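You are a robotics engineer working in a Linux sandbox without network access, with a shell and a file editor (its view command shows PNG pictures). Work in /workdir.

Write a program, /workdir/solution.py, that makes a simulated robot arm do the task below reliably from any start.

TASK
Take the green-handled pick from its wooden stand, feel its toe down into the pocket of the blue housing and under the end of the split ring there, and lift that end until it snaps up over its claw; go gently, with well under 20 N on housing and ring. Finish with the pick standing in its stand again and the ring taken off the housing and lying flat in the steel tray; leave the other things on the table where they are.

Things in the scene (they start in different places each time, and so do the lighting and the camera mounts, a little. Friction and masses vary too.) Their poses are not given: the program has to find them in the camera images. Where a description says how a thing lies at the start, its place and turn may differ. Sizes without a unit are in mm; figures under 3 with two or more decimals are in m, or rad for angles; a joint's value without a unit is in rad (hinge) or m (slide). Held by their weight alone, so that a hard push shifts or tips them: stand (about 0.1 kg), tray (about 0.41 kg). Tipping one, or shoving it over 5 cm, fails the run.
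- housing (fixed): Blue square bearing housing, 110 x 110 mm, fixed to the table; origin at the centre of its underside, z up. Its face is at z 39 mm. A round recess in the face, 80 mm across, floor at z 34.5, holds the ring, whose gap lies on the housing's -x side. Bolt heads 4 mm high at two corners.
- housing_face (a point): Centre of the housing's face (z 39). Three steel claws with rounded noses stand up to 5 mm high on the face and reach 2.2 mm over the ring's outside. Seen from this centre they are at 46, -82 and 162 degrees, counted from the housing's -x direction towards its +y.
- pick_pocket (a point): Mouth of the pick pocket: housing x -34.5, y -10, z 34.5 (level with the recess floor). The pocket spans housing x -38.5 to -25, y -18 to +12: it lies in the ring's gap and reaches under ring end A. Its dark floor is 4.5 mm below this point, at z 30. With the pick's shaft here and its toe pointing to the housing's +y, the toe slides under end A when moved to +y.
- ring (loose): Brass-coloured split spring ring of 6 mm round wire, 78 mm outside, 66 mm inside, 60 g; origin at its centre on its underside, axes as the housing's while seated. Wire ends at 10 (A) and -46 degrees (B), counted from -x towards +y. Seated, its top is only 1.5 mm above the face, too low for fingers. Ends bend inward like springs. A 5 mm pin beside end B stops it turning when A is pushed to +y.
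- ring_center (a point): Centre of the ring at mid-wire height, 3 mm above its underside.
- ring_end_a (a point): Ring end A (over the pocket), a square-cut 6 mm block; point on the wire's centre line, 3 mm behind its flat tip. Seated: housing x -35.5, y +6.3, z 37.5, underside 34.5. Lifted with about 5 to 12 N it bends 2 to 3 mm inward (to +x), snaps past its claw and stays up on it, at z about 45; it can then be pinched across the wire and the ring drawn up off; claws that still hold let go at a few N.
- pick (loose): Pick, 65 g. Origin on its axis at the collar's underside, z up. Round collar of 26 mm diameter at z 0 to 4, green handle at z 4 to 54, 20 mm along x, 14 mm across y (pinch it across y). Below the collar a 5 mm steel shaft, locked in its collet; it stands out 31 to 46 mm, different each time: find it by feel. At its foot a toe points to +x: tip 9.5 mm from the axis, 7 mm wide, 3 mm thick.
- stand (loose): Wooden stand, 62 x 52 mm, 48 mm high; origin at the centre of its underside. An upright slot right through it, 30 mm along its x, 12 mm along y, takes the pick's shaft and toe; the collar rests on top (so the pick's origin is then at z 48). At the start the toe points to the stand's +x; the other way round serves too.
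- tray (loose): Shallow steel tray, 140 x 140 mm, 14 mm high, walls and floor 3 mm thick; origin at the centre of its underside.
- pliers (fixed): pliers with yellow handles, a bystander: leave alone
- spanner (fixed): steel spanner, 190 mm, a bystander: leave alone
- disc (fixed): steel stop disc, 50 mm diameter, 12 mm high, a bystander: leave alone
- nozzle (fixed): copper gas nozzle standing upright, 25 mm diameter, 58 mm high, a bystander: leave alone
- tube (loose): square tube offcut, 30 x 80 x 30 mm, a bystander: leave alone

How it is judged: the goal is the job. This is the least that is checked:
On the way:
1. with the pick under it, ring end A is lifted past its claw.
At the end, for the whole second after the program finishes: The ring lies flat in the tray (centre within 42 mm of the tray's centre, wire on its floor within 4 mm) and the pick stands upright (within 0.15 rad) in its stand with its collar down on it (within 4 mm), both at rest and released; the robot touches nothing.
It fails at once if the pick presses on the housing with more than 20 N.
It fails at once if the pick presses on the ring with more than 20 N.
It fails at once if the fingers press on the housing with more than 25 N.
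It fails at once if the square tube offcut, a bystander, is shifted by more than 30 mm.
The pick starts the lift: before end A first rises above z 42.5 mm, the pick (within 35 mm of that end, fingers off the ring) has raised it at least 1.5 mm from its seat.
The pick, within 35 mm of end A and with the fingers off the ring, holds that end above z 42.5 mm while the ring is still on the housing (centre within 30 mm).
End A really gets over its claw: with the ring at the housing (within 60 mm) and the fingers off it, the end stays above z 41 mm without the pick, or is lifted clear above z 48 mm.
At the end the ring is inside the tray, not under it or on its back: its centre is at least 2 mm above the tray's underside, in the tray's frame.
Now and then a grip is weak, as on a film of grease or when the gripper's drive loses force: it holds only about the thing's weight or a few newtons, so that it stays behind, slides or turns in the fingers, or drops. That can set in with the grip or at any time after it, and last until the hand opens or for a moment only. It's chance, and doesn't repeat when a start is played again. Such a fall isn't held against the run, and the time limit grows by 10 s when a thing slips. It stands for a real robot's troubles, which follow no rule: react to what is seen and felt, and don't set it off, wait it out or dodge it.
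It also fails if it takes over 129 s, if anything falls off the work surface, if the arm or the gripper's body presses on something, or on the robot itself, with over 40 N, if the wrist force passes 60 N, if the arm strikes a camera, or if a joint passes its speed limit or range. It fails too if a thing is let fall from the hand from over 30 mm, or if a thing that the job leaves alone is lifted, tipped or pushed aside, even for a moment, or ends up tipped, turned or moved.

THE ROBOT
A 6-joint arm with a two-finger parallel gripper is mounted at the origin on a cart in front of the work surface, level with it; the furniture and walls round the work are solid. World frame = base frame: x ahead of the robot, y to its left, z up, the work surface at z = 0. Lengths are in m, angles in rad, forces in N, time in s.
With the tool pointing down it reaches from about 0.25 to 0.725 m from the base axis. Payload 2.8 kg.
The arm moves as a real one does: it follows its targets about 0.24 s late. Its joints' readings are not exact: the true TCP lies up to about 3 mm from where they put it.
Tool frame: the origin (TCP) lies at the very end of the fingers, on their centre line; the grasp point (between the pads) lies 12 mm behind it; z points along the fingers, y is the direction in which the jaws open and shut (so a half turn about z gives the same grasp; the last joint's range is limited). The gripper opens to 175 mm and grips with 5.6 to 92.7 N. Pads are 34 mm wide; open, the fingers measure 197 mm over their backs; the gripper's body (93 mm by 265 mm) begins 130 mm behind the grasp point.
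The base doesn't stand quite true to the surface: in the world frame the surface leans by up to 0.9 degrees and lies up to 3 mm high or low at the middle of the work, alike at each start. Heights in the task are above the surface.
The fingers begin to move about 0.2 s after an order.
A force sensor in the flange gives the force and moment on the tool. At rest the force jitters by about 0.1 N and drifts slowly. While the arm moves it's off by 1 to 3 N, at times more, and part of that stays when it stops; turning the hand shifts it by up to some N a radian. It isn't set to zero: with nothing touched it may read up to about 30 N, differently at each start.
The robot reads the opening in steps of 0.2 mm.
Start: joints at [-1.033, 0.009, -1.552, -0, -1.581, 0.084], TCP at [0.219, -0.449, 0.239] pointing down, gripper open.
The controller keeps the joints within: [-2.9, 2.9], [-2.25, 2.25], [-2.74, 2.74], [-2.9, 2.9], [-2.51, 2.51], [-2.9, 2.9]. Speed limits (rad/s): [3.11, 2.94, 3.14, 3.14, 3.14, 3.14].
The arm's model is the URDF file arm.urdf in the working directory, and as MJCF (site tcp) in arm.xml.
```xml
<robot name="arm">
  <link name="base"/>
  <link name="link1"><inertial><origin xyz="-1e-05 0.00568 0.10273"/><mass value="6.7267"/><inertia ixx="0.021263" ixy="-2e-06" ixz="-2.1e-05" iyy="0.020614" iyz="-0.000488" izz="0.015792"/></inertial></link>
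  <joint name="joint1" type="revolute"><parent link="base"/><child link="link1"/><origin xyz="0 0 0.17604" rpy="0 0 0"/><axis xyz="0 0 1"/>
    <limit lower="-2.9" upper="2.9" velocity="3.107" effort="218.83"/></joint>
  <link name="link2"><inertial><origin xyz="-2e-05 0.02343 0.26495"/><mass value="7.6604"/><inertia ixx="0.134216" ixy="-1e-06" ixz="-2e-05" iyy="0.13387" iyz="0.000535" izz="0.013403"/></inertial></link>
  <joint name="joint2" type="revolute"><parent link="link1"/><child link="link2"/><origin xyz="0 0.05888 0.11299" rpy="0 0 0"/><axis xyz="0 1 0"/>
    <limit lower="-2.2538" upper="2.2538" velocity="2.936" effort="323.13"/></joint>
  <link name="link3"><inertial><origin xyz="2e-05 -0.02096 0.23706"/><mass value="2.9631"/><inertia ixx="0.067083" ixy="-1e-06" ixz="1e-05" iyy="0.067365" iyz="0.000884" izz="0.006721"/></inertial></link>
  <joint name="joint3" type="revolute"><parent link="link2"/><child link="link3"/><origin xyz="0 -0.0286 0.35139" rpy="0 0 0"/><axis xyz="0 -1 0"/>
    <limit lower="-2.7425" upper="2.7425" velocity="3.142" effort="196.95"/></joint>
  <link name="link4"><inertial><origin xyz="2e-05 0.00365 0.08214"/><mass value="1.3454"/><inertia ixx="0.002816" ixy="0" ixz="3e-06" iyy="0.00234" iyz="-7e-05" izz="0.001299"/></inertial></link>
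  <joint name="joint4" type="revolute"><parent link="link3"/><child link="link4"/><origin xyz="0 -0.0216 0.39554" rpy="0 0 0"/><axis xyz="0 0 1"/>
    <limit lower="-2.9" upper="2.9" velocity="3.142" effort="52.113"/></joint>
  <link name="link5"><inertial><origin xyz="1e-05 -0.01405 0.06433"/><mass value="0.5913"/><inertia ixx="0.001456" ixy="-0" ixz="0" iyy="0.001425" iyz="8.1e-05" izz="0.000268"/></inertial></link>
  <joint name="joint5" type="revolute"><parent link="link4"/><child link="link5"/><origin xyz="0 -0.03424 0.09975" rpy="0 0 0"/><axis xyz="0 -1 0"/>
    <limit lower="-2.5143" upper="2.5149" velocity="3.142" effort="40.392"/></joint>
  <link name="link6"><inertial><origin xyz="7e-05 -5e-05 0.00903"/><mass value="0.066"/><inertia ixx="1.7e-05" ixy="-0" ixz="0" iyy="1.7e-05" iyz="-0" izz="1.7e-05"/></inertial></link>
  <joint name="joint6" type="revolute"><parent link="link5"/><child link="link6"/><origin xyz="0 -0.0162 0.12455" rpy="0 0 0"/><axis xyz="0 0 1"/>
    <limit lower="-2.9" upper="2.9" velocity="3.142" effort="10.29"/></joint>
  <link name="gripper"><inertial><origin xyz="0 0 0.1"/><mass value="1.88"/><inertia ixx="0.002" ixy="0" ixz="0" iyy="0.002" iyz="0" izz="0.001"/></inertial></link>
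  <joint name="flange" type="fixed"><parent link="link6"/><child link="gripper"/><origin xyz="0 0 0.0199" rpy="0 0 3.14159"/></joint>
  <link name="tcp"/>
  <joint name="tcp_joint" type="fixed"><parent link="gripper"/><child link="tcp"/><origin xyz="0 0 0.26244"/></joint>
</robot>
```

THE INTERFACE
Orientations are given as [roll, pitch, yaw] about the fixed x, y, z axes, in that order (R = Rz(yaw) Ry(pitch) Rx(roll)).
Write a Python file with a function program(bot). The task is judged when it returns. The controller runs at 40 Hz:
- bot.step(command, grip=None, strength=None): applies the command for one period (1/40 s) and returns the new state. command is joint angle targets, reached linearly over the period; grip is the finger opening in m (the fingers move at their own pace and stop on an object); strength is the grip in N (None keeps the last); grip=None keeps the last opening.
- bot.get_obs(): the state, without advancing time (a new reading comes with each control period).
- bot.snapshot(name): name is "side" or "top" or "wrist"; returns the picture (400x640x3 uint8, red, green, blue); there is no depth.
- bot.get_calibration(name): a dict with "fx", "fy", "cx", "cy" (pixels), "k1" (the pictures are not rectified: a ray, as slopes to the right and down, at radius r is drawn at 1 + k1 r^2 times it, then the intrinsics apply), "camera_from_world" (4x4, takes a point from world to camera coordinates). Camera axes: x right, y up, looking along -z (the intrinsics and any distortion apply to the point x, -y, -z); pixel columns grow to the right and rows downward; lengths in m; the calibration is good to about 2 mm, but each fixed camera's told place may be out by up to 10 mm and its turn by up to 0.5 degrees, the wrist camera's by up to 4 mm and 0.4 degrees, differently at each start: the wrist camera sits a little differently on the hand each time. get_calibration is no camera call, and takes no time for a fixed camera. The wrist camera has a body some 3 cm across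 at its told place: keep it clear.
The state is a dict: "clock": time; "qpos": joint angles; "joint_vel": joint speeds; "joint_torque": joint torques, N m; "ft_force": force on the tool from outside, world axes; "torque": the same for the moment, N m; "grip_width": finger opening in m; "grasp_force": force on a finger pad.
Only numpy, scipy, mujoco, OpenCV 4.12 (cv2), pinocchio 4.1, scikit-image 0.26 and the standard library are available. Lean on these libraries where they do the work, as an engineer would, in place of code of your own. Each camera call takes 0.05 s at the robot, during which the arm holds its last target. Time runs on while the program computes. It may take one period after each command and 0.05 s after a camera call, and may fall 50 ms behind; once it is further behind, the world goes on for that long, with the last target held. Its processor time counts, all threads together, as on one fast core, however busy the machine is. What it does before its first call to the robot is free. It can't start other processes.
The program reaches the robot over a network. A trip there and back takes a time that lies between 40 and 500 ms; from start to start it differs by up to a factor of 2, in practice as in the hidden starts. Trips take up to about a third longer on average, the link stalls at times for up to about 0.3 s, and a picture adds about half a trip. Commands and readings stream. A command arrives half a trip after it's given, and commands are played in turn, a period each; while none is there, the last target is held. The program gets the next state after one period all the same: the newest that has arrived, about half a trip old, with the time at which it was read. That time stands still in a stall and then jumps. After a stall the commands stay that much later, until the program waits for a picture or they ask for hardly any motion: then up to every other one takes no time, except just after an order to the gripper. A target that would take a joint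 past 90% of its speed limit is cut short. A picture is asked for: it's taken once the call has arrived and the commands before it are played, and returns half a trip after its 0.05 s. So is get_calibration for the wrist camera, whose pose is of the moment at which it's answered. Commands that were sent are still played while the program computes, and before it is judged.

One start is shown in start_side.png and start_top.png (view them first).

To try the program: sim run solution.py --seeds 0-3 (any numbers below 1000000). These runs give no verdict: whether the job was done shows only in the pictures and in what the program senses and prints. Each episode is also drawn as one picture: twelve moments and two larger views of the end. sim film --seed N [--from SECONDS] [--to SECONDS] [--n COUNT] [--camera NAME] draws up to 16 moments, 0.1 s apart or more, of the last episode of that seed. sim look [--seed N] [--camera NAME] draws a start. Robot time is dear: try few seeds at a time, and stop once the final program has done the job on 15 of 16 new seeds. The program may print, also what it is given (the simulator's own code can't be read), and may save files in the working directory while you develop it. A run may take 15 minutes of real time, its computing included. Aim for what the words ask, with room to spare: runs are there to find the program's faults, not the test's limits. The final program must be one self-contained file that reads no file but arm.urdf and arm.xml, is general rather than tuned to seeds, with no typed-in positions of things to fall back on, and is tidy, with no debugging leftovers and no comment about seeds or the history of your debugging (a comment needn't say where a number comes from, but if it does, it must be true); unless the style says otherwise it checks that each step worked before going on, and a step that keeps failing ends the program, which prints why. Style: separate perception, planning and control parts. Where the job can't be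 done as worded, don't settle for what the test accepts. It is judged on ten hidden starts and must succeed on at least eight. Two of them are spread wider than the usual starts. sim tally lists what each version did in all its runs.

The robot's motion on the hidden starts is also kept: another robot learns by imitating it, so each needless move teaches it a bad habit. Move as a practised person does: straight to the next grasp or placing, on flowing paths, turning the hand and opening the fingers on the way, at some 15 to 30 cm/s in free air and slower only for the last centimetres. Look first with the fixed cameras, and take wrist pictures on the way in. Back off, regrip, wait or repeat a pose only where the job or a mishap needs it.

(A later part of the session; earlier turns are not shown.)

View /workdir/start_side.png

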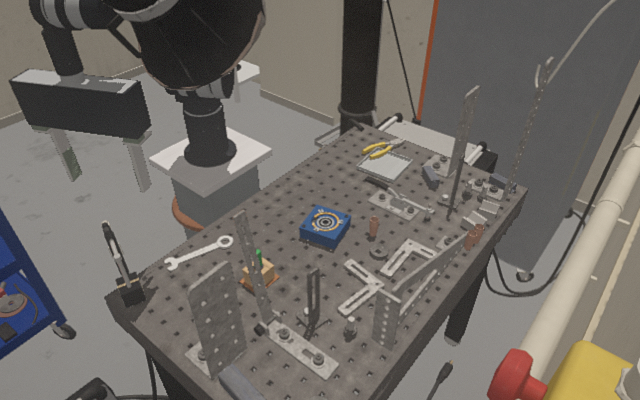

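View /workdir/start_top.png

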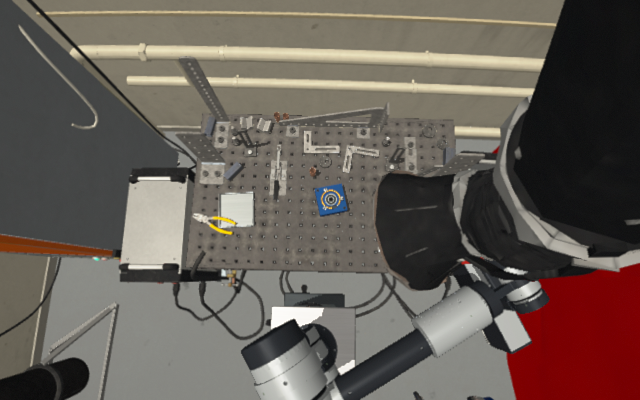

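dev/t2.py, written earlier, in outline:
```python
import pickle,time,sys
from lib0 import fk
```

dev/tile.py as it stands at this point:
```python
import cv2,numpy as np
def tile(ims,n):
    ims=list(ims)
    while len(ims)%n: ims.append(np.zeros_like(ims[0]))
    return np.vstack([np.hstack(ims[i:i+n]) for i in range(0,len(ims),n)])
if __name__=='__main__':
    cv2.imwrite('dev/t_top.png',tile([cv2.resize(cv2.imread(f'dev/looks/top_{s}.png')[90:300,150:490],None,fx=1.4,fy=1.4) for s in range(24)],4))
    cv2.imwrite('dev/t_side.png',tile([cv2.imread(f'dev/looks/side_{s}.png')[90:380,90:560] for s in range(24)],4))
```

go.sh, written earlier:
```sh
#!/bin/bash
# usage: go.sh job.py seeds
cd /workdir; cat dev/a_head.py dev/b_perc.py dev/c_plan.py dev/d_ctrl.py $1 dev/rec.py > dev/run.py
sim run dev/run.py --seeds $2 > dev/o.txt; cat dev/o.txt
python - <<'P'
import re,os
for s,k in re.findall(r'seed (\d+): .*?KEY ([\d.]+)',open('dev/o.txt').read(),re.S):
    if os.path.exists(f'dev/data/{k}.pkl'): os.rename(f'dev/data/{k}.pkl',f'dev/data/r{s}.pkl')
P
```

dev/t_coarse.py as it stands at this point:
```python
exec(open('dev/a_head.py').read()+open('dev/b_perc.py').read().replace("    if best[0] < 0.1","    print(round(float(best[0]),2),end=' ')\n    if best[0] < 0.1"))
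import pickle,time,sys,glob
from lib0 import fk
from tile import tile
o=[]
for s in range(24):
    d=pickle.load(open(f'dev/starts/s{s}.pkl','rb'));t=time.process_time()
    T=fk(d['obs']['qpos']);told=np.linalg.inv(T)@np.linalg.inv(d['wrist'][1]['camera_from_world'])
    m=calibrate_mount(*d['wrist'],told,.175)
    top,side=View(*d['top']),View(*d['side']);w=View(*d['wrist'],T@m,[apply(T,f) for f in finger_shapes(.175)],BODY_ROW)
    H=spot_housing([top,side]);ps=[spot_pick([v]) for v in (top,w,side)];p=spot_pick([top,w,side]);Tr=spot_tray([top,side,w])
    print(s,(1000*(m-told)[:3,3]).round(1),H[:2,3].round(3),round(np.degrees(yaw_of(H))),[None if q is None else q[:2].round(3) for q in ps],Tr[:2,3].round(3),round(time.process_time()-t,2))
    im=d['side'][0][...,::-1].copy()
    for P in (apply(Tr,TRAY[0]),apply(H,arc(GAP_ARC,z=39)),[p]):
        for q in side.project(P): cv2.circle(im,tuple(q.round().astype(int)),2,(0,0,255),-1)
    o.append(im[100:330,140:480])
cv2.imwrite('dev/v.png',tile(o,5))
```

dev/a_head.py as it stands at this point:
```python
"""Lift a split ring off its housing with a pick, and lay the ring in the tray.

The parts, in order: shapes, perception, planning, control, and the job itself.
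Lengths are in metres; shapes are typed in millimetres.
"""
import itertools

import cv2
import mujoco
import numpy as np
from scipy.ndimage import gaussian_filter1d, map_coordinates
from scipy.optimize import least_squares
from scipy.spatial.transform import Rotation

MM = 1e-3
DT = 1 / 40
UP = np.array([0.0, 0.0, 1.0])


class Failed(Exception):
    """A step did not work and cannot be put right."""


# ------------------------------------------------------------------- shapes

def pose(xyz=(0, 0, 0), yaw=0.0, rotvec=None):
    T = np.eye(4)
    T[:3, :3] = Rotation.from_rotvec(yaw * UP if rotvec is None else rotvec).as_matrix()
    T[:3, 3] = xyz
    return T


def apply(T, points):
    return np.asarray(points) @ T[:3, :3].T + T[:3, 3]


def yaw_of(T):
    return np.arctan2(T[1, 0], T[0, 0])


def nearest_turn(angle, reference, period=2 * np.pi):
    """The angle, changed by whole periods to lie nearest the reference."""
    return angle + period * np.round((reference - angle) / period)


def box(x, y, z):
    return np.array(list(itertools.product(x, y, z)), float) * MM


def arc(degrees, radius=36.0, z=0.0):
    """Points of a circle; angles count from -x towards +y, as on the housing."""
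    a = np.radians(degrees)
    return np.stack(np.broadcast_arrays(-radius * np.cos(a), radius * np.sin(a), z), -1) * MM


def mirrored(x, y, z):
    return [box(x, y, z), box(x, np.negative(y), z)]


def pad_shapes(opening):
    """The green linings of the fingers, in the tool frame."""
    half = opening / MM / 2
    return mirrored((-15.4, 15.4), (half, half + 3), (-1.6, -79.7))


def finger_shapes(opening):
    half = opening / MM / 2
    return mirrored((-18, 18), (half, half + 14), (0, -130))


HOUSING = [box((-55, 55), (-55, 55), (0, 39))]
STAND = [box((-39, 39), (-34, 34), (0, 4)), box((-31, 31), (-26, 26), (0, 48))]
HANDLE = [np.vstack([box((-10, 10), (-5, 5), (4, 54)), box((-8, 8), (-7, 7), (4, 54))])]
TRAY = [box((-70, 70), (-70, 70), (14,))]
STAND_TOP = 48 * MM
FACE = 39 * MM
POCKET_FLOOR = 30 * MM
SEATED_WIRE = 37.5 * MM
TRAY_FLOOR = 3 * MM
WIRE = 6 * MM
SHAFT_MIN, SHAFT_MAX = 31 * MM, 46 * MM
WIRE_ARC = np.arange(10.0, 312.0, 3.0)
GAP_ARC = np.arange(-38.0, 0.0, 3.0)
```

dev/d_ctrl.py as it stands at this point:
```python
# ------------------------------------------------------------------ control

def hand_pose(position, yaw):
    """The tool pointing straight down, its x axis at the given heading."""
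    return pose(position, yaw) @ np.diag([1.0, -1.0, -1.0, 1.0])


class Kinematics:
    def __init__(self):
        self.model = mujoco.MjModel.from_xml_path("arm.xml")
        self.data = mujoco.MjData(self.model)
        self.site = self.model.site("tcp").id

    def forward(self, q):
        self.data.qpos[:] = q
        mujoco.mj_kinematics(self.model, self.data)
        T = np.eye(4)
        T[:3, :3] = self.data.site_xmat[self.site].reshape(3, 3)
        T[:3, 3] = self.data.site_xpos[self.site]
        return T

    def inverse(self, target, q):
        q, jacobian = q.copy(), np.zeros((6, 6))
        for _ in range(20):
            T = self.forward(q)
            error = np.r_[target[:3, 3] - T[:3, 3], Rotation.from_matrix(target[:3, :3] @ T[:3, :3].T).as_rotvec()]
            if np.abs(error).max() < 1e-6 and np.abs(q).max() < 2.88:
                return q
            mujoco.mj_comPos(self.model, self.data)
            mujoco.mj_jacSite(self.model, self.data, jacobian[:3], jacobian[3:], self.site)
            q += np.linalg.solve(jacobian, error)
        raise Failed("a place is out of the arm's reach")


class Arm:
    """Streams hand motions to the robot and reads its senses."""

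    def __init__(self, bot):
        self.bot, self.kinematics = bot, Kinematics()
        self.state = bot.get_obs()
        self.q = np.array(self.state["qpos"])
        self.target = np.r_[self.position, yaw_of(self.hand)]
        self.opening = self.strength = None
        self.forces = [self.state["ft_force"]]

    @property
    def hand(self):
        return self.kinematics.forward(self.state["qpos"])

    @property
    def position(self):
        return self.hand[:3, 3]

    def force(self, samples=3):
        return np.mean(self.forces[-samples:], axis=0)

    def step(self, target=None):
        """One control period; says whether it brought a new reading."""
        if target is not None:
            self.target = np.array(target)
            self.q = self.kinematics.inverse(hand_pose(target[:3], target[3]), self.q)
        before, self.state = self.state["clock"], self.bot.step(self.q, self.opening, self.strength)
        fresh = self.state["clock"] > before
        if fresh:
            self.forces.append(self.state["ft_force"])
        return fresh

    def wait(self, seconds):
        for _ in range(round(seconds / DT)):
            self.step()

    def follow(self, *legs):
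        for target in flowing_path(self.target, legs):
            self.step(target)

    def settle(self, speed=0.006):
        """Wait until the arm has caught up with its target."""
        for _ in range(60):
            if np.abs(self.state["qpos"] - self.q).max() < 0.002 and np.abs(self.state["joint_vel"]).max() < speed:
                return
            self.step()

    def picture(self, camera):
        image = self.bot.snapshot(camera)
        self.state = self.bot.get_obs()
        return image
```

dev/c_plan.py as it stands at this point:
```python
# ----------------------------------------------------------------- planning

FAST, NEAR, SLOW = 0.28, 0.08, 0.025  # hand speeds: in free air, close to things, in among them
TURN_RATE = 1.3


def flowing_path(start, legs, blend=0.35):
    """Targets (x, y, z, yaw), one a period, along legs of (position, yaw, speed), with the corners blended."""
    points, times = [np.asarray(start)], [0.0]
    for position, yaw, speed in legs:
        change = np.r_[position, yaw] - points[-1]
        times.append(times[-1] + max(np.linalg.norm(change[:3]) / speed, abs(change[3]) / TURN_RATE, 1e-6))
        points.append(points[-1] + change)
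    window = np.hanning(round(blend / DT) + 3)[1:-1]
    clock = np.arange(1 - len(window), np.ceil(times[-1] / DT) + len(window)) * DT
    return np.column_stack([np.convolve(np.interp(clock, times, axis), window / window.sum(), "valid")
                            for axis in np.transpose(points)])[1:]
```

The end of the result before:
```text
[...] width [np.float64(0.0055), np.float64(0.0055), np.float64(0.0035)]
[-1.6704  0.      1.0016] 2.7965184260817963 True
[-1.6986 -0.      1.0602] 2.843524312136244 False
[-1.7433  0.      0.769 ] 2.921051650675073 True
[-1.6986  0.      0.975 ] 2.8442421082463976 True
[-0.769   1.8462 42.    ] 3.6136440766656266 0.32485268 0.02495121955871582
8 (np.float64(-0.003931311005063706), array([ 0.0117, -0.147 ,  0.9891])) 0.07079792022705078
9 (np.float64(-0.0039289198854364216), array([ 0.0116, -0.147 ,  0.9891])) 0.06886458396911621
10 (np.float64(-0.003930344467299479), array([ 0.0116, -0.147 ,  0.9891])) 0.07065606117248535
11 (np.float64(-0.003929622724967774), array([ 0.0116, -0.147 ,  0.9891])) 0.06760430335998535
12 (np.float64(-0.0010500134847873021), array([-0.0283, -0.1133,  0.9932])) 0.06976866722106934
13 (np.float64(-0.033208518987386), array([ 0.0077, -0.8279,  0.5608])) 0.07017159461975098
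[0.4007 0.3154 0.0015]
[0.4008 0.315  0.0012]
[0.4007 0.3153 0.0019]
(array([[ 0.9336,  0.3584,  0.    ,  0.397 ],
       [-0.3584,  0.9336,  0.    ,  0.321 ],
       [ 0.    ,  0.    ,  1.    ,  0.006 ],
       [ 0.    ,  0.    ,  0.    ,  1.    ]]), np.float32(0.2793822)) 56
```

```bash
cd /workdir; cat > dev/t3.py <<'E'
from t2 import *
from tile import tile
V=load('x0');o=[]
def show(v,pts,c,r=32):
    im=cv2.resize(v.rgb[...,::-1].astype(np.uint8),None,fx=14,fy=14,interpolation=cv2.INTER_CUBIC)
    for q in v.project(pts): cv2.circle(im,tuple(((q+.5)*14).astype(int)),3,(0,0,255),-1)
    c=(v.project(c)*14).astype(int);return im[c[1]-r*14:c[1]+r*14,c[0]-r*14:c[0]+r*14]
S,P=locate_standing_pick(V[1],np.array([.476,-.173,0]));print(np.linalg.inv(S)@P)
pts=np.vstack([HANDLE[0],arc(np.arange(0,360,20),13,4)])
o.append(show(V[1],apply(P,pts),P[:3,3]+.025*UP))
e=V[2].hand@pose((0,0,.014),rotvec=(np.pi,0,0));o.append(show(V[2],apply(e,pts),e[:3,3]+.025*UP))
l,p=pickle.load(open('dev/data/p1.pkl','rb'))
o.append(cv2.resize(p[10][1][150:230,560:640,::-1],(896,896),interpolation=cv2.INTER_CUBIC))
d=pickle.load(open('dev/starts/s6.pkl','rb'));o.append(cv2.resize(d['wrist'][0][140:220,80:160,::-1],(896,896),interpolation=cv2.INTER_CUBIC))
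cv2.imwrite('dev/v.png',tile(o,2))
E
python dev/t3.py
```

View /workdir/dev/v.png

```text
[[ 0.9999  0.0136  0.      0.0002]
 [-0.0136  0.9999  0.     -0.0003]
 [ 0.      0.      1.      0.0478]
 [ 0.      0.      0.      1.    ]]
```

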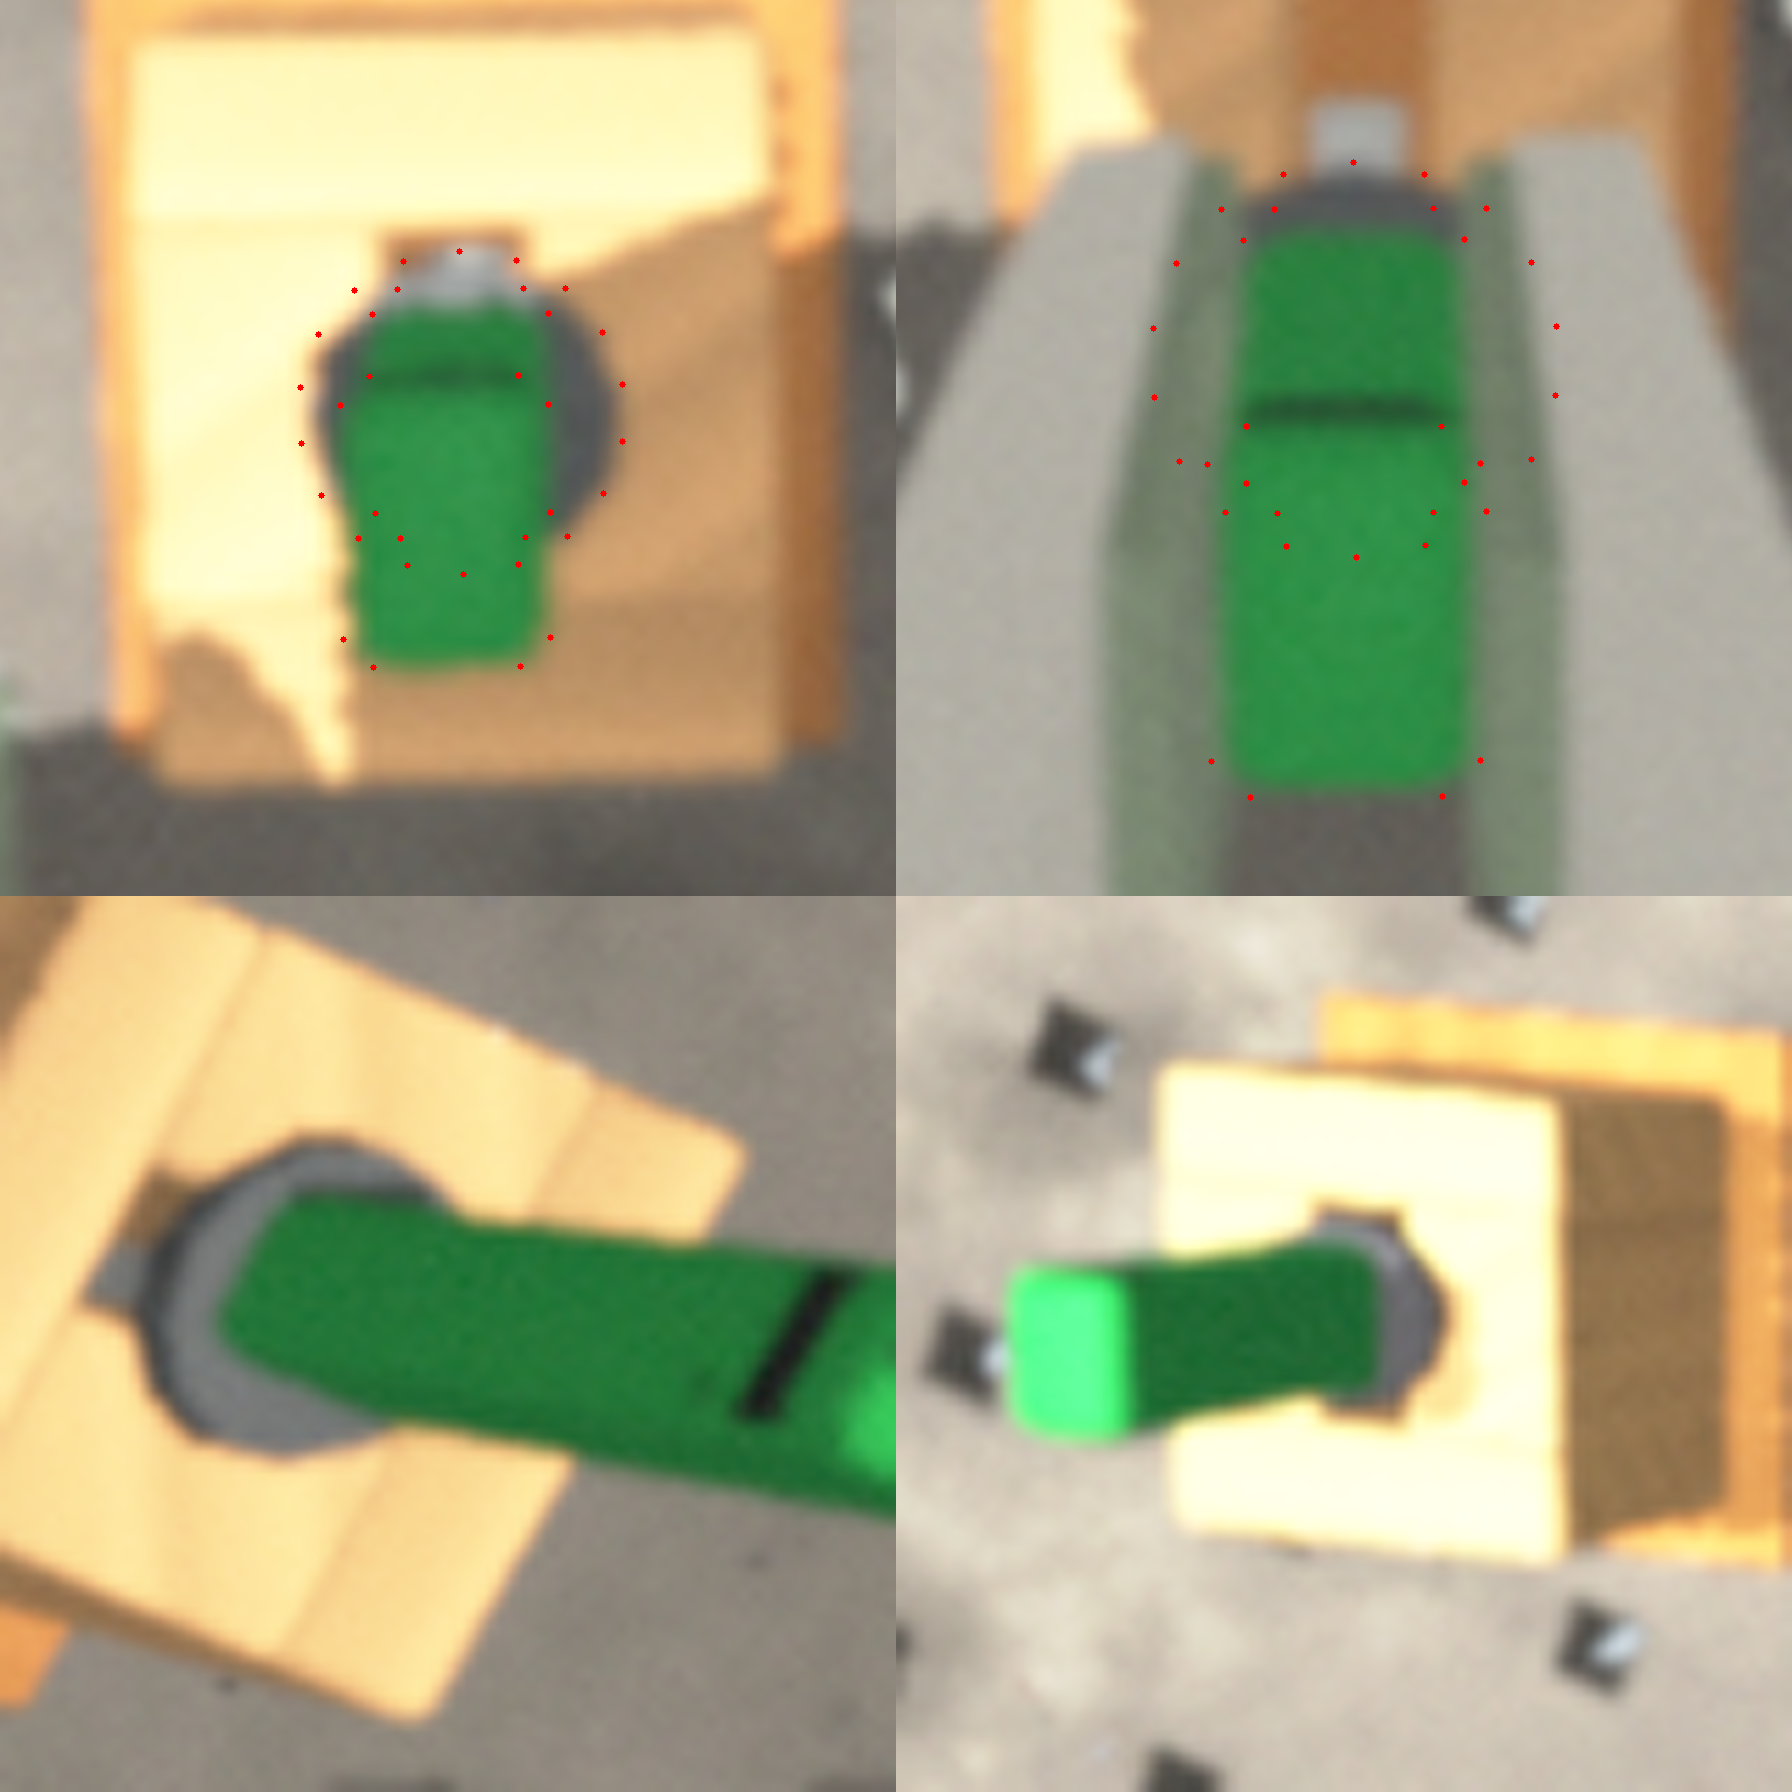

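```bash
cd /workdir; python - <<'E'
import re
s=open('dev/a_head.py').read()
s=s.replace("HANDLE = [np.vstack([box((-10, 10), (-5, 5), (4, 54)), box((-8, 8), (-7, 7), (4, 54))])]","HANDLE = [np.vstack([box((-9.2, 9.2), (-4.5, 4.5), (4, 53)), box((-7, 7), (-6.7, 6.7), (4, 53))])]")
open('dev/a_head.py','w').write(s)
s=open('dev/b2_perc.py').read().replace("4.8 * MM","4.2 * MM");open('dev/b2_perc.py','w').write(s)
s=open('dev/go.sh').read().replace("dev/b_perc.py","dev/b_perc.py dev/b2_perc.py");open('dev/go.sh','w').write(s)
E
cat > dev/c_plan.py <<'E'
# ----------------------------------------------------------------- planning

FAST, BRISK, NEAR, SLOW = 0.28, 0.15, 0.07, 0.025  # hand speeds, from free air to in among things
TURN_RATE = 1.4
GRIP_HEIGHT = 14 * MM  # fingertips above the pick's origin
PICK_IN_HAND = pose(GRIP_HEIGHT * UP, rotvec=(np.pi, 0, 0))
OVER_STAND = STAND_TOP + 82 * MM  # the fingertips clear the handle, and a held pick clears the stand
OVER_BENCH = 100 * MM  # a held ring clears the things on the bench
POCKET_ENTRY = np.array([-33.5, -9.5, 30]) * MM  # where the foot of the shaft meets the pocket's floor
SLIDE, LIFT = 9.5 * MM, 11 * MM
PINCH_ANGLE = 18.0


def heading(yaw):
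    return np.array([np.cos(yaw), np.sin(yaw), 0.0])


def hand_pose(position, yaw):
    """The tool pointing straight down, its x axis at the given heading."""
    return pose(position, yaw) @ np.diag([1.0, -1.0, -1.0, 1.0])


def flowing_path(start, legs, blend=0.35):
    """Targets (x, y, z, yaw), one a period, along legs of (position, yaw, speed), with the corners blended."""
    points, times = [np.asarray(start)], [0.0]
    for position, yaw, speed in legs:
        change = np.r_[position, yaw] - points[-1]
        times.append(times[-1] + max(np.linalg.norm(change[:3]) / speed, abs(change[3]) / TURN_RATE, 1e-6))
        points.append(points[-1] + change)
    window = np.hanning(round(blend / DT) + 3)[1:-1]
    clock = np.arange(1 - len(window), np.ceil(times[-1] / DT) + len(window)) * DT
    return np.column_stack([np.convolve(np.interp(clock, times, axis), window / window.sum(), "valid")
                            for axis in np.transpose(points)])[1:]


def at_height(position, z):
    return np.r_[position[:2], z]


def reach_in(start, goal, yaw):
    """Legs that end the hand's turn on the robot's side of the goal, clear of the fixtures beyond it."""
    way = goal - start
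    via = goal - 0.07 * way / np.linalg.norm(way) - 0.04 * heading(np.arctan2(goal[1], goal[0]) - 0.6) + 0.01 * UP
    return [(via, yaw, FAST), (goal, yaw, FAST)]


def toe_yaw(housing):
    return yaw_of(housing) + np.pi / 2


def hand_over(point, yaw, offset):
    """Where the hand goes to bring a point of the tool frame to a point of the world."""
    return point - hand_pose((0, 0, 0), yaw)[:3, :3] @ offset


def end_pinch(ring, housing):
    """Hand place and yaw that put the front of the pads on end A, between the claw and the pin."""
    yaw = yaw_of(ring) + np.radians(90 - PINCH_ANGLE)
    wire = apply(ring, arc(PINCH_ANGLE))
    return at_height(wire - 7.5 * MM * heading(yaw), housing[2, 3] + FACE + 2 * MM), yaw


def square_distance(T, half, points):
    """Signed distance of points from the outline of an upright square."""
    return np.abs(apply(np.linalg.inv(T), points)[..., :2]).max(-1) - half


def tray_spot(tray, pliers):
    """Where in the tray the ring goes: the middle, or as far from the pliers as is needed and safe."""
    spots = apply(tray, box(*[np.arange(-16, 17, 4)] * 2, (0,)))
    cost = 0.2 * np.linalg.norm(spots - tray[:3, 3], axis=1)
    if len(pliers):
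        cost -= np.linalg.norm(spots[:, None, :2] - pliers[:, :2], axis=2).min(1).clip(max=50 * MM)
    return spots[cost.argmin()] + TRAY_FLOOR * UP


def lies_in_tray(ring, tray):
    return square_distance(tray, 0, ring[:3, 3]) < 30 * MM


E
cat > dev/d_ctrl.py <<'E'
# ------------------------------------------------------------------ control

class Kinematics:
    def __init__(self):
        self.model = mujoco.MjModel.from_xml_path("arm.xml")
        self.data = mujoco.MjData(self.model)
        self.site = self.model.site("tcp").id

    def forward(self, q):
        self.data.qpos[:] = q
        mujoco.mj_kinematics(self.model, self.data)
        T = np.eye(4)
        T[:3, :3] = self.data.site_xmat[self.site].reshape(3, 3)
        T[:3, 3] = self.data.site_xpos[self.site]
        return T

    def inverse(self, target, q):
        q, jacobian = q.copy(), np.zeros((6, 6))
        for _ in range(20):
            T = self.forward(q)
            error = np.r_[target[:3, 3] - T[:3, 3], Rotation.from_matrix(target[:3, :3] @ T[:3, :3].T).as_rotvec()]
            if np.abs(error).max() < 1e-6 and np.all(np.abs(q) < self.model.jnt_range[:, 1] - 0.03):
                return q
            mujoco.mj_comPos(self.model, self.data)
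            mujoco.mj_jacSite(self.model, self.data, jacobian[:3], jacobian[3:], self.site)
            q += np.linalg.solve(jacobian, error)
        raise Failed("a place is out of the arm's reach")


class Arm:
    """Streams hand motions to the robot and reads its senses."""

    def __init__(self, bot):
        self.kinematics, self.bot = Kinematics(), bot
        self.state = bot.get_obs()
        self.q = np.array(self.state["qpos"])
        self.target = np.r_[self.position, yaw_of(self.hand)]
        self.opening = self.strength = None
        self.forces = [self.state["ft_force"]]

    @property
    def hand(self):
        return self.kinematics.forward(self.state["qpos"])

    @property
    def position(self):
        return self.hand[:3, 3]

    @property
    def place(self):
        return self.target[:3]

    @property
    def yaw(self):
        return self.target[3]

    @property
    def width(self):
        return self.state["grip_width"]

    def force(self, samples=2):
        return np.mean(self.forces[-samples:], axis=0)

    def step(self, target=None):
        """One control period; says whether it brought a new reading."""
        if target is not None:
            self.target = np.array(target)
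            self.q = self.kinematics.inverse(hand_pose(self.place, self.yaw), self.q)
        before, self.state = self.state["clock"], self.bot.step(self.q, self.opening, self.strength)
        fresh = self.state["clock"] > before
        if fresh:
            self.forces.append(self.state["ft_force"])
        return fresh

    def wait_until(self, done, seconds):
        for _ in range(round(seconds / DT)):
            if done():
                return True
            self.step()
        return False

    def follow(self, *legs):
        for target in flowing_path(self.target, legs):
            self.step(target)

    def arrive(self, within=1.5 * MM):
        """Let the lagging arm catch up with its target."""
        self.wait_until(lambda: np.linalg.norm(self.position - self.place) < within
                        and abs(np.sin(yaw_of(self.hand) - self.yaw)) < 0.01, 1.5)

    def feel(self, direction, distance, limit=1.5, lead=1.0 * MM, speed=0.004, zero=None):
        """Creep along a direction until the opposing force passes the limit; says whether it did.

        The arm is stiff and the readings are late, so the target never runs more than
        `lead` ahead of the last reading: that bounds the force after a contact. Force is
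        counted from `zero`, or else from its level of a moment ago, which ignores drift.
        """
        start, sent, first = self.target, 0.0, len(self.forces)
        for _ in range(round((3 + abs(distance) / min(speed, lead)) / DT)):
            done = (self.position - start[:3]) @ direction
            if done > distance - 0.5 * MM:
                break
            sent = max(sent, min(sent + speed * DT, done + lead, distance))
            self.step(start + np.r_[sent * direction, 0])
            earlier = self.forces[max(first - 4, len(self.forces) - 24):max(first, len(self.forces) - 8)]
            level = np.median(earlier, axis=0) if zero is None else zero
            if (level - self.force()) @ direction > limit:
                return True
        return False

    def ease_off(self, height, clearance):
        """Take the load off after a touch at this height, and come to rest just above it.

        Friction holds the joints against a small step back, hence the larger one first.
        """
        for _ in range(12):
            self.step(np.r_[at_height(self.place, height + 3 * MM), self.yaw])
        self.follow((at_height(self.place, height + clearance), self.yaw, 0.008))

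    def close(self, strength):
        """Shut the fingers; returns the opening at which they stop."""
        self.opening, self.strength = 0.0, strength
        self.wait_until(lambda: self.state["grasp_force"] > 0.7 * strength or self.width < 1 * MM, 1.2)
        return self.width

    def release(self, opening):
        before, self.opening = self.width, opening
        if not self.wait_until(lambda: self.width > before + min(2 * MM, (opening - before) / 2), 2.0):
            raise Failed("the fingers do not open")

    def picture(self, camera):
        image = self.bot.snapshot(camera)
        self.state = self.bot.get_obs()
        while camera == "wrist" and not self.step():
            pass
        return image


class Eyes:
    """Takes pictures and makes views of them."""

    def __init__(self, arm):
        self.arm = arm
        self.fixed = [View(arm.picture(name), arm.bot.get_calibration(name)) for name in ("top", "side")]
        image = arm.picture("wrist")
        self.calibration = arm.bot.get_calibration("wrist")
        told = np.linalg.inv(self.calibration["camera_from_world"] @ arm.hand)
        self.mount = calibrate_mount(image, self.calibration, told, arm.width)
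        self.first = self.wrist_view(image)

    def wrist_view(self, image):
        hand = self.arm.hand
        fingers = [apply(hand, shape) for shape in finger_shapes(self.arm.width)]
        return View(image, self.calibration, hand @ self.mount, fingers, BODY_ROW)

    def look(self, still=True):
        """A wrist picture. What is in the hand can be judged without waiting for the arm to be still."""
        if still:
            self.arm.arrive()
        return self.wrist_view(self.arm.picture("wrist"))


E
cat > dev/e_job.py <<'E'
# ---------------------------------------------------------------------- job

TRIES = 3
PICK_STRENGTH, RING_STRENGTH = 40.0, 50.0


class Dropped(Exception):
    """The thing is no longer between the fingers."""


class Job:
    def __init__(self, bot):
        self.arm = Arm(bot)
        self.eyes = Eyes(self.arm)
        views = [*self.eyes.fixed, self.eyes.first]
        self.housing = spot_housing(self.eyes.fixed)
        self.tray = spot_tray(views)
        self.stand = pose(spot_pick(views[-1:] + views[:-1]), toe_yaw(self.housing))
        self.seat = self.pick_in_hand = self.ring_in_hand = None
        self.shaft = SHAFT_MAX

    def run(self):
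        self.arm.opening = 60 * MM
        self.arm.follow(*reach_in(self.arm.place, self.stand[:3, 3] + OVER_STAND * UP, yaw_of(self.stand)))
        self.unclip_ring()
        self.move_ring()

    # the pick

    def unclip_ring(self):
        for _ in range(TRIES):
            self.take_pick()
            lifted = self.lift_end()
            self.return_pick()
            if lifted:
                return
            self.arm.follow((self.stand[:3, 3] + OVER_STAND * UP, self.arm.yaw, BRISK))
        raise Failed("end A does not come up over its claw")

    def check_pick(self, view):
        """Note how the pick sits in the fingers; returns how far its foot has moved there."""
        hand = self.arm.hand
        pick = locate_held_pick(view, hand @ self.pick_in_hand) if self.arm.width > 10 * MM else None
        if pick is None:
            raise Dropped
        before, self.pick_in_hand = self.foot(), np.linalg.inv(hand) @ pick
        mark('held', self.pick_in_hand[:3, 3] * 1e3, np.degrees(self.pick_in_hand[0, 2]).round(1))  # DEV
        return np.linalg.norm(self.foot() - before)

    def foot(self):
        """The foot of the pick's shaft, in the tool frame."""
        return apply(self.pick_in_hand, -self.shaft * UP)

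    def take_pick(self):
        """From above the stand: grip the handle with the toe towards the camera, and draw the pick out."""
        arm = self.arm
        for _ in range(TRIES):
            self.stand, pick = locate_standing_pick(self.eyes.look(), self.stand[:3, 3])
            yaw = nearest_turn(yaw_of(self.stand), arm.yaw, np.pi)
            self.seat, self.pick_in_hand = pose(pick[:3, 3], yaw), PICK_IN_HAND
            mark('stand', self.stand[:3, 3], yaw, pick[:3, 3] - self.stand[:3, 3])  # DEV
            grip = pick[:3, 3] + GRIP_HEIGHT * UP
            above = at_height(grip, self.stand[2, 3] + OVER_STAND)
            arm.opening = 40 * MM
            arm.follow((grip + 45 * MM * UP, yaw, BRISK), (grip, yaw, NEAR))
            arm.arrive(3 * MM)
            arm.close(PICK_STRENGTH)
            arm.follow((above, yaw, BRISK))
            view = self.eyes.look(still=False)
            try:
                held = self.check_pick(view) < 5 * MM
                facing = not held or toe_shows(view, arm.hand @ self.pick_in_hand)
                if held and facing:
                    return
                self.insert_pick()
            except Dropped:
                facing = True
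            print("the pick slipped" if facing else "the toe points the other way", "- gripping it again")
            arm.opening = 60 * MM
            turned = yaw if facing else nearest_turn(yaw + np.pi, 0.0)
            arm.follow((above, yaw, BRISK), (above, turned, BRISK))
        raise Failed("the pick does not stay in the fingers")

    def lift_end(self):
        """Carry the pick to the housing and lift end A; says whether it is up. The pick ends clear of the housing."""
        arm, yaw = self.arm, nearest_turn(toe_yaw(self.housing), 0.0)
        arm.follow((at_height(apply(self.housing, POCKET_ENTRY), arm.place[2]), yaw, FAST))
        view = self.eyes.look()
        if self.check_pick(view) > 3 * MM:
            print("the pick has moved in the fingers - back to the stand")
            return False
        self.housing = locate_housing(view, self.housing)
        mark('housing', self.housing[:3, 3], yaw_of(self.housing), wire_width(view, self.housing, 46))  # DEV
        forward = self.housing[:3, 1]
        entry = self.find_pocket_floor()
        lifted = self.slide_under(entry) and self.raise_end()
        back = arm.place - (SLIDE + 1 * MM if lifted else (arm.place - entry) @ forward) * forward
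        self.way_out = [(back, arm.yaw, SLOW), (back + 8 * MM * UP, arm.yaw, NEAR),
                        (at_height(back, self.housing[2, 3] + OVER_STAND - 5 * MM), arm.yaw, FAST)]
        return lifted

    def find_pocket_floor(self):
        """Feel the toe down into the pocket, which gives the shaft's length; returns the hand's place there."""
        arm, yaw, margin = self.arm, nearest_turn(toe_yaw(self.housing), 0.0), 2.5 * MM
        self.shaft = SHAFT_MAX
        start = hand_over(apply(self.housing, POCKET_ENTRY), yaw, self.foot()) + margin * UP
        arm.follow((start + 18 * MM * UP, yaw, BRISK), (start + 4 * MM * UP, yaw, NEAR), (start, yaw, SLOW))
        arm.arrive(1 * MM)
        if not arm.feel(-UP, SHAFT_MAX - SHAFT_MIN + 3 * margin):
            raise Failed("the toe does not find the pocket's floor")
        touch = arm.position[2]
        self.shaft -= start[2] - margin - touch
        self.unloaded = np.median(arm.forces[-24:-8], axis=0)
        mark('floor; shaft', self.shaft * 1e3)  # DEV
        arm.ease_off(touch, 0.7 * MM)
        return arm.place

    def slide_under(self, entry):
        """Slide the toe under end A; says whether it got far enough."""
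        arm, forward = self.arm, self.housing[:3, 1]
        arm.feel(forward, SLIDE, limit=4.0, lead=1.6 * MM, zero=self.unloaded)
        mark('slid', (arm.position - entry) @ forward * 1e3, (arm.position - entry)[2] * 1e3)  # DEV
        return (arm.position - entry) @ forward > SLIDE - 2.5 * MM

    def raise_end(self):
        """Lift the toe until end A is over its claw; says whether it is."""
        arm, low = self.arm, self.arm.place
        for _ in range(TRIES):
            jammed = arm.feel(UP, LIFT, limit=14.5, lead=1.7 * MM, zero=self.unloaded)
            if jammed:
                arm.follow((at_height(arm.place, arm.position[2] - 2 * MM), arm.yaw, SLOW))
            view = self.eyes.look(still=False)
            mark('lifted', jammed, wire_width(view, self.housing, 46))  # DEV
            self.check_pick(view)
            if end_is_up(view, self.housing):
                return True
            print("end A is not up - setting the toe down and gripping again")
            if arm.feel(-UP, arm.place[2] - low[2] + 1.2 * MM):
                arm.ease_off(arm.position[2], 0.3 * MM)
            arm.arrive(0.6 * MM)
            arm.release(16 * MM)
            arm.close(PICK_STRENGTH)
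            self.unloaded = arm.force(8)
        return False

    def return_pick(self):
        arm, yaw = self.arm, yaw_of(self.seat)
        over = hand_over(self.seat[:3, 3] + 14 * MM * UP, yaw, self.foot())
        arm.follow(*self.way_out, (at_height(over, max(over[2], self.stand[2, 3] + OVER_STAND)), yaw, FAST))
        self.way_out = []
        self.check_pick(self.eyes.look())
        self.insert_pick()

    def insert_pick(self):
        """From above the stand: lower the pick into the slot until its collar is felt to sit, and let go."""
        arm, yaw = self.arm, yaw_of(self.seat)
        middle = apply(self.pick_in_hand, -self.shaft / 2 * UP)
        seated = at_height(hand_over(self.seat[:3, 3], yaw, middle),
                           hand_over(self.seat[:3, 3], yaw, self.pick_in_hand[:3, 3])[2])
        start = seated + (2 * MM + 13 * MM * abs(self.pick_in_hand[0, 2])) * UP
        arm.follow((start + 8 * MM * UP, yaw, NEAR), (start, yaw, SLOW))
        arm.arrive(1 * MM)
        if not arm.feel(-UP, 9 * MM):
            raise Failed("the pick's collar does not come down on the stand")
        mark('seated', (arm.position - seated)[2] * 1e3)  # DEV
        arm.step(np.r_[at_height(arm.place, arm.position[2] + 1 * MM), yaw])
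        arm.release(30 * MM)

    # the ring

    def move_ring(self):
        self.pinch_ring()
        self.lay_ring()

    def pinch_ring(self):
        arm = self.arm
        grip, yaw = end_pinch(self.housing, self.housing)
        hover = grip + 35 * MM * UP - 15 * MM * heading(yaw)
        clear = self.stand[2, 3] + OVER_STAND - 5 * MM
        arm.follow((at_height(arm.place, clear), arm.yaw, BRISK),
                   (at_height(hover + 0.3 * (arm.place - hover), clear - 15 * MM), yaw, FAST), (hover, yaw, FAST))
        arm.opening = 16 * MM
        view = self.eyes.look()
        self.housing = locate_housing(view, self.housing)
        ring, match = find_ring(view, grid_round(self.housing[:3, 3] + 43 * MM * UP, 0.09, 0.7 * MM))
        d = np.linalg.inv(self.housing) @ ring  # DEV
        mark('ring', d[:3, 3] * 1e3, np.degrees(yaw_of(d)).round(1), match, wire_width(view, self.housing, 46))  # DEV
        grip, yaw = end_pinch(ring, self.housing)
        arm.follow((grip + 14 * MM * UP, yaw, NEAR), (grip + 2 * MM * UP, yaw, SLOW))
        arm.arrive(1 * MM)
        mark('tips', arm.feel(-UP, 2 * MM))  # DEV
        mark('pinch', arm.close(RING_STRENGTH))  # DEV
        self.ring_in_hand = np.linalg.inv(arm.hand) @ pose(at_height(ring[:3, 3], grip[2] + 4 * MM), yaw_of(ring))
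        out = arm.place - 2 * MM * self.housing[:3, 0]
        arm.follow((out + 20 * MM * UP, yaw, 0.02), (out + 45 * MM * UP, yaw, NEAR))
        view = self.eyes.look(still=False)
        held = locate_held_ring(view, arm.hand, self.ring_in_hand)
        mark('held ring', arm.width, held[:3, 2])  # DEV

    def lay_ring(self):
        arm, yaw = self.arm, self.arm.yaw
        over = at_height(hand_over(self.tray[:3, 3], yaw, self.ring_in_hand[:3, 3]), OVER_BENCH)
        arm.follow((at_height(arm.place, OVER_BENCH), yaw, BRISK), (over, yaw, FAST))
        view = self.eyes.look()
        self.tray = locate_tray(view, self.tray)
        ring = locate_held_ring(view, arm.hand, self.ring_in_hand)
        spot = tray_spot(self.tray, pliers_near(view, self.tray))
        hang = max(0.0, arm.position[2] - apply(ring, arc(WIRE_ARC))[:, 2].min() + WIRE / 2)
        down = at_height(spot + arm.position - ring[:3, 3], spot[2])
        mark('tray', self.tray[:3, 3], spot - self.tray[:3, 3], hang)  # DEV
        arm.follow((down + (hang + 25 * MM) * UP, yaw, BRISK), (down + (hang + 10 * MM) * UP, yaw, NEAR),
                   (down + 5 * MM * UP, yaw, SLOW))
        arm.arrive(1 * MM)
        mark('touch', arm.feel(-UP, 3 * MM), (arm.position - down)[2] * 1e3)  # DEV
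        arm.release(16 * MM)
        arm.follow((arm.place + 15 * MM * UP, yaw, NEAR), (arm.place + 70 * MM * UP - 30 * MM * heading(yaw), yaw, FAST))
        ring, match = find_ring(self.eyes.look(), grid_round(spot + WIRE / 2 * UP, 0.11, 1 * MM))
        mark('end', apply(np.linalg.inv(self.tray), ring[:3, 3]) * 1e3, match)  # DEV


def program(bot):
    try:
        Job(bot).run()
        print("done: the ring lies in the tray and the pick is in its stand")
    except Failed as reason:
        print("stopped:", reason)
E
dev/go.sh dev/e_job.py 1-3
```

```text
seed 1: stopped at 50.16 s: the force at the wrist passed 60 N (50.16 s, 0.42 s of it while the program computed)
  peaks (forces smoothed over 0.04 s; joint_speed as a share of its limit): {'wrist_N': 60.89, 'joint_speed': 0.3}
  printed:
    KEY 1.2952
    [6.1] stand [ 0.4402  0.3075 -0.0002] 1.5958564993911477 [ 0.0004 -0.0004  0.0479]
    [9.6] held [-0.1652  0.     12.0524] 0.3
    [11.8] held [-0.1774  0.     12.1765] 0.3
    [11.8] housing [0.4617 0.116  0.0001] 0.35310767330680465 0.0032500000000000003
    [21.7] floor; shaft 32.33737669220911
    [26.4] slid 9.078919376157979 0.0008071178188850947
    [30.9] lifted False 0.00525
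    [30.9] held [-0.2075  0.     12.1605] 0.4
    [33.8] held [-0.0934  0.     11.8988] 0.2
    [36.1] seated 2.209667120980377
    [39.6] ring [-0.4501  1.9742 43.    ] 1.9 0.30448654 0.005
    [42.5] tips False
    [43.1] pinch 0.004805
    [45.2] held ring 0.004805 [0.1039 0.0072 0.9946]
    [48.1] tray [ 0.5757 -0.1877 -0.0155] [0.    0.    0.003] 0.01922820274162312
seed 2: stopped at 47.51 s: the force at the wrist passed 60 N (47.51 s, 0.27 s of it while the program computed)
  peaks (forces smoothed over 0.04 s; joint_speed as a share of its limit): {'wrist_N': 61.66, 'joint_speed': 0.37}
  printed:
    KEY 0.3699
    [5.5] stand [ 0.466  -0.2392  0.002 ] 1.3008354482763589 [-0.      0.0002  0.0478]
    [9.0] held [-0.354   0.     13.1787] 0.6
    [11.5] held [-0.5875 -0.     13.6718] 1.0
    [11.5] housing [ 0.4793 -0.0152 -0.0002] -0.3373214446191422 0.0035
    [17.8] floor; shaft 40.36034411396566
    [22.5] slid 9.200914781402261 -0.009417413624063231
    [27.2] lifted False 0.00575
    [27.2] held [-0.4125 -0.     13.0562] 0.7
    [30.4] held [-0.4343 -0.     13.412 ] 0.7
    [33.8] seated 0.6623913081238164
    [37.2] ring [-1.1703  2.1332 43.    ] 0.3 0.3245578 0.0055
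    [40.3] tips False
    [40.9] pinch 0.004805
    [43.1] held ring 0.004805 [ 0.0627 -0.1766  0.9823]
    [45.7] tray [ 0.416   0.1788 -0.015 ] [0.    0.    0.003] 0.010630607060084767
seed 3: ran (59.34 s, 0.51 s of it while the program computed)
  peaks (forces smoothed over 0.04 s; joint_speed as a share of its limit): {'wrist_N': 9.72, 'joint_speed': 0.53}
  printed:
    KEY 4.3921
    [6.2] stand [ 0.4992 -0.2307  0.0004] 1.6074453652865601 [-0.0003  0.0016  0.0481]
    [10.2] held [-0.3639  0.     12.171 ] 0.6
    [13.0] held [-0.3384  0.     12.289 ] 0.6
    [13.0] housing [0.5453 0.0205 0.0011] -0.40941388113436283 0.0032500000000000003
    [20.4] floor; shaft 40.33610956462676
    [25.4] slid 9.049741567621098 -0.00940546494526684
    [30.8] lifted False 0.0055
    [30.8] held [-0.4108  0.     12.323 ] 0.7
    [34.2] held [-0.3666  0.     12.2078] 0.6
    [37.2] seated 1.8519537947848732
    [41.0] ring [-1.3181  2.0451 43.    ] 1.3 0.3113921 0.005
    [44.2] tips False
    [44.9] pinch 0.00496
    [47.3] held ring 0.004805 [ 0.0536 -0.1796  0.9823]
    [50.1] tray [0.5232 0.2607 0.0023] [0.    0.    0.003] 0.024236449557994085
    [54.8] touch False 2.4942320407549983
    [57.7] end [-2.2334 -3.8745  6.    ] 0.35409808
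    done: the ring lies in the tray and the pick is in its stand
seed 1 drawn, picture: /workdir/pics/film_33_1.png
seed 2 drawn, picture: /workdir/pics/film_33_2.png
seed 3 drawn, picture: /workdir/pics/film_33_3.png
3 run
```

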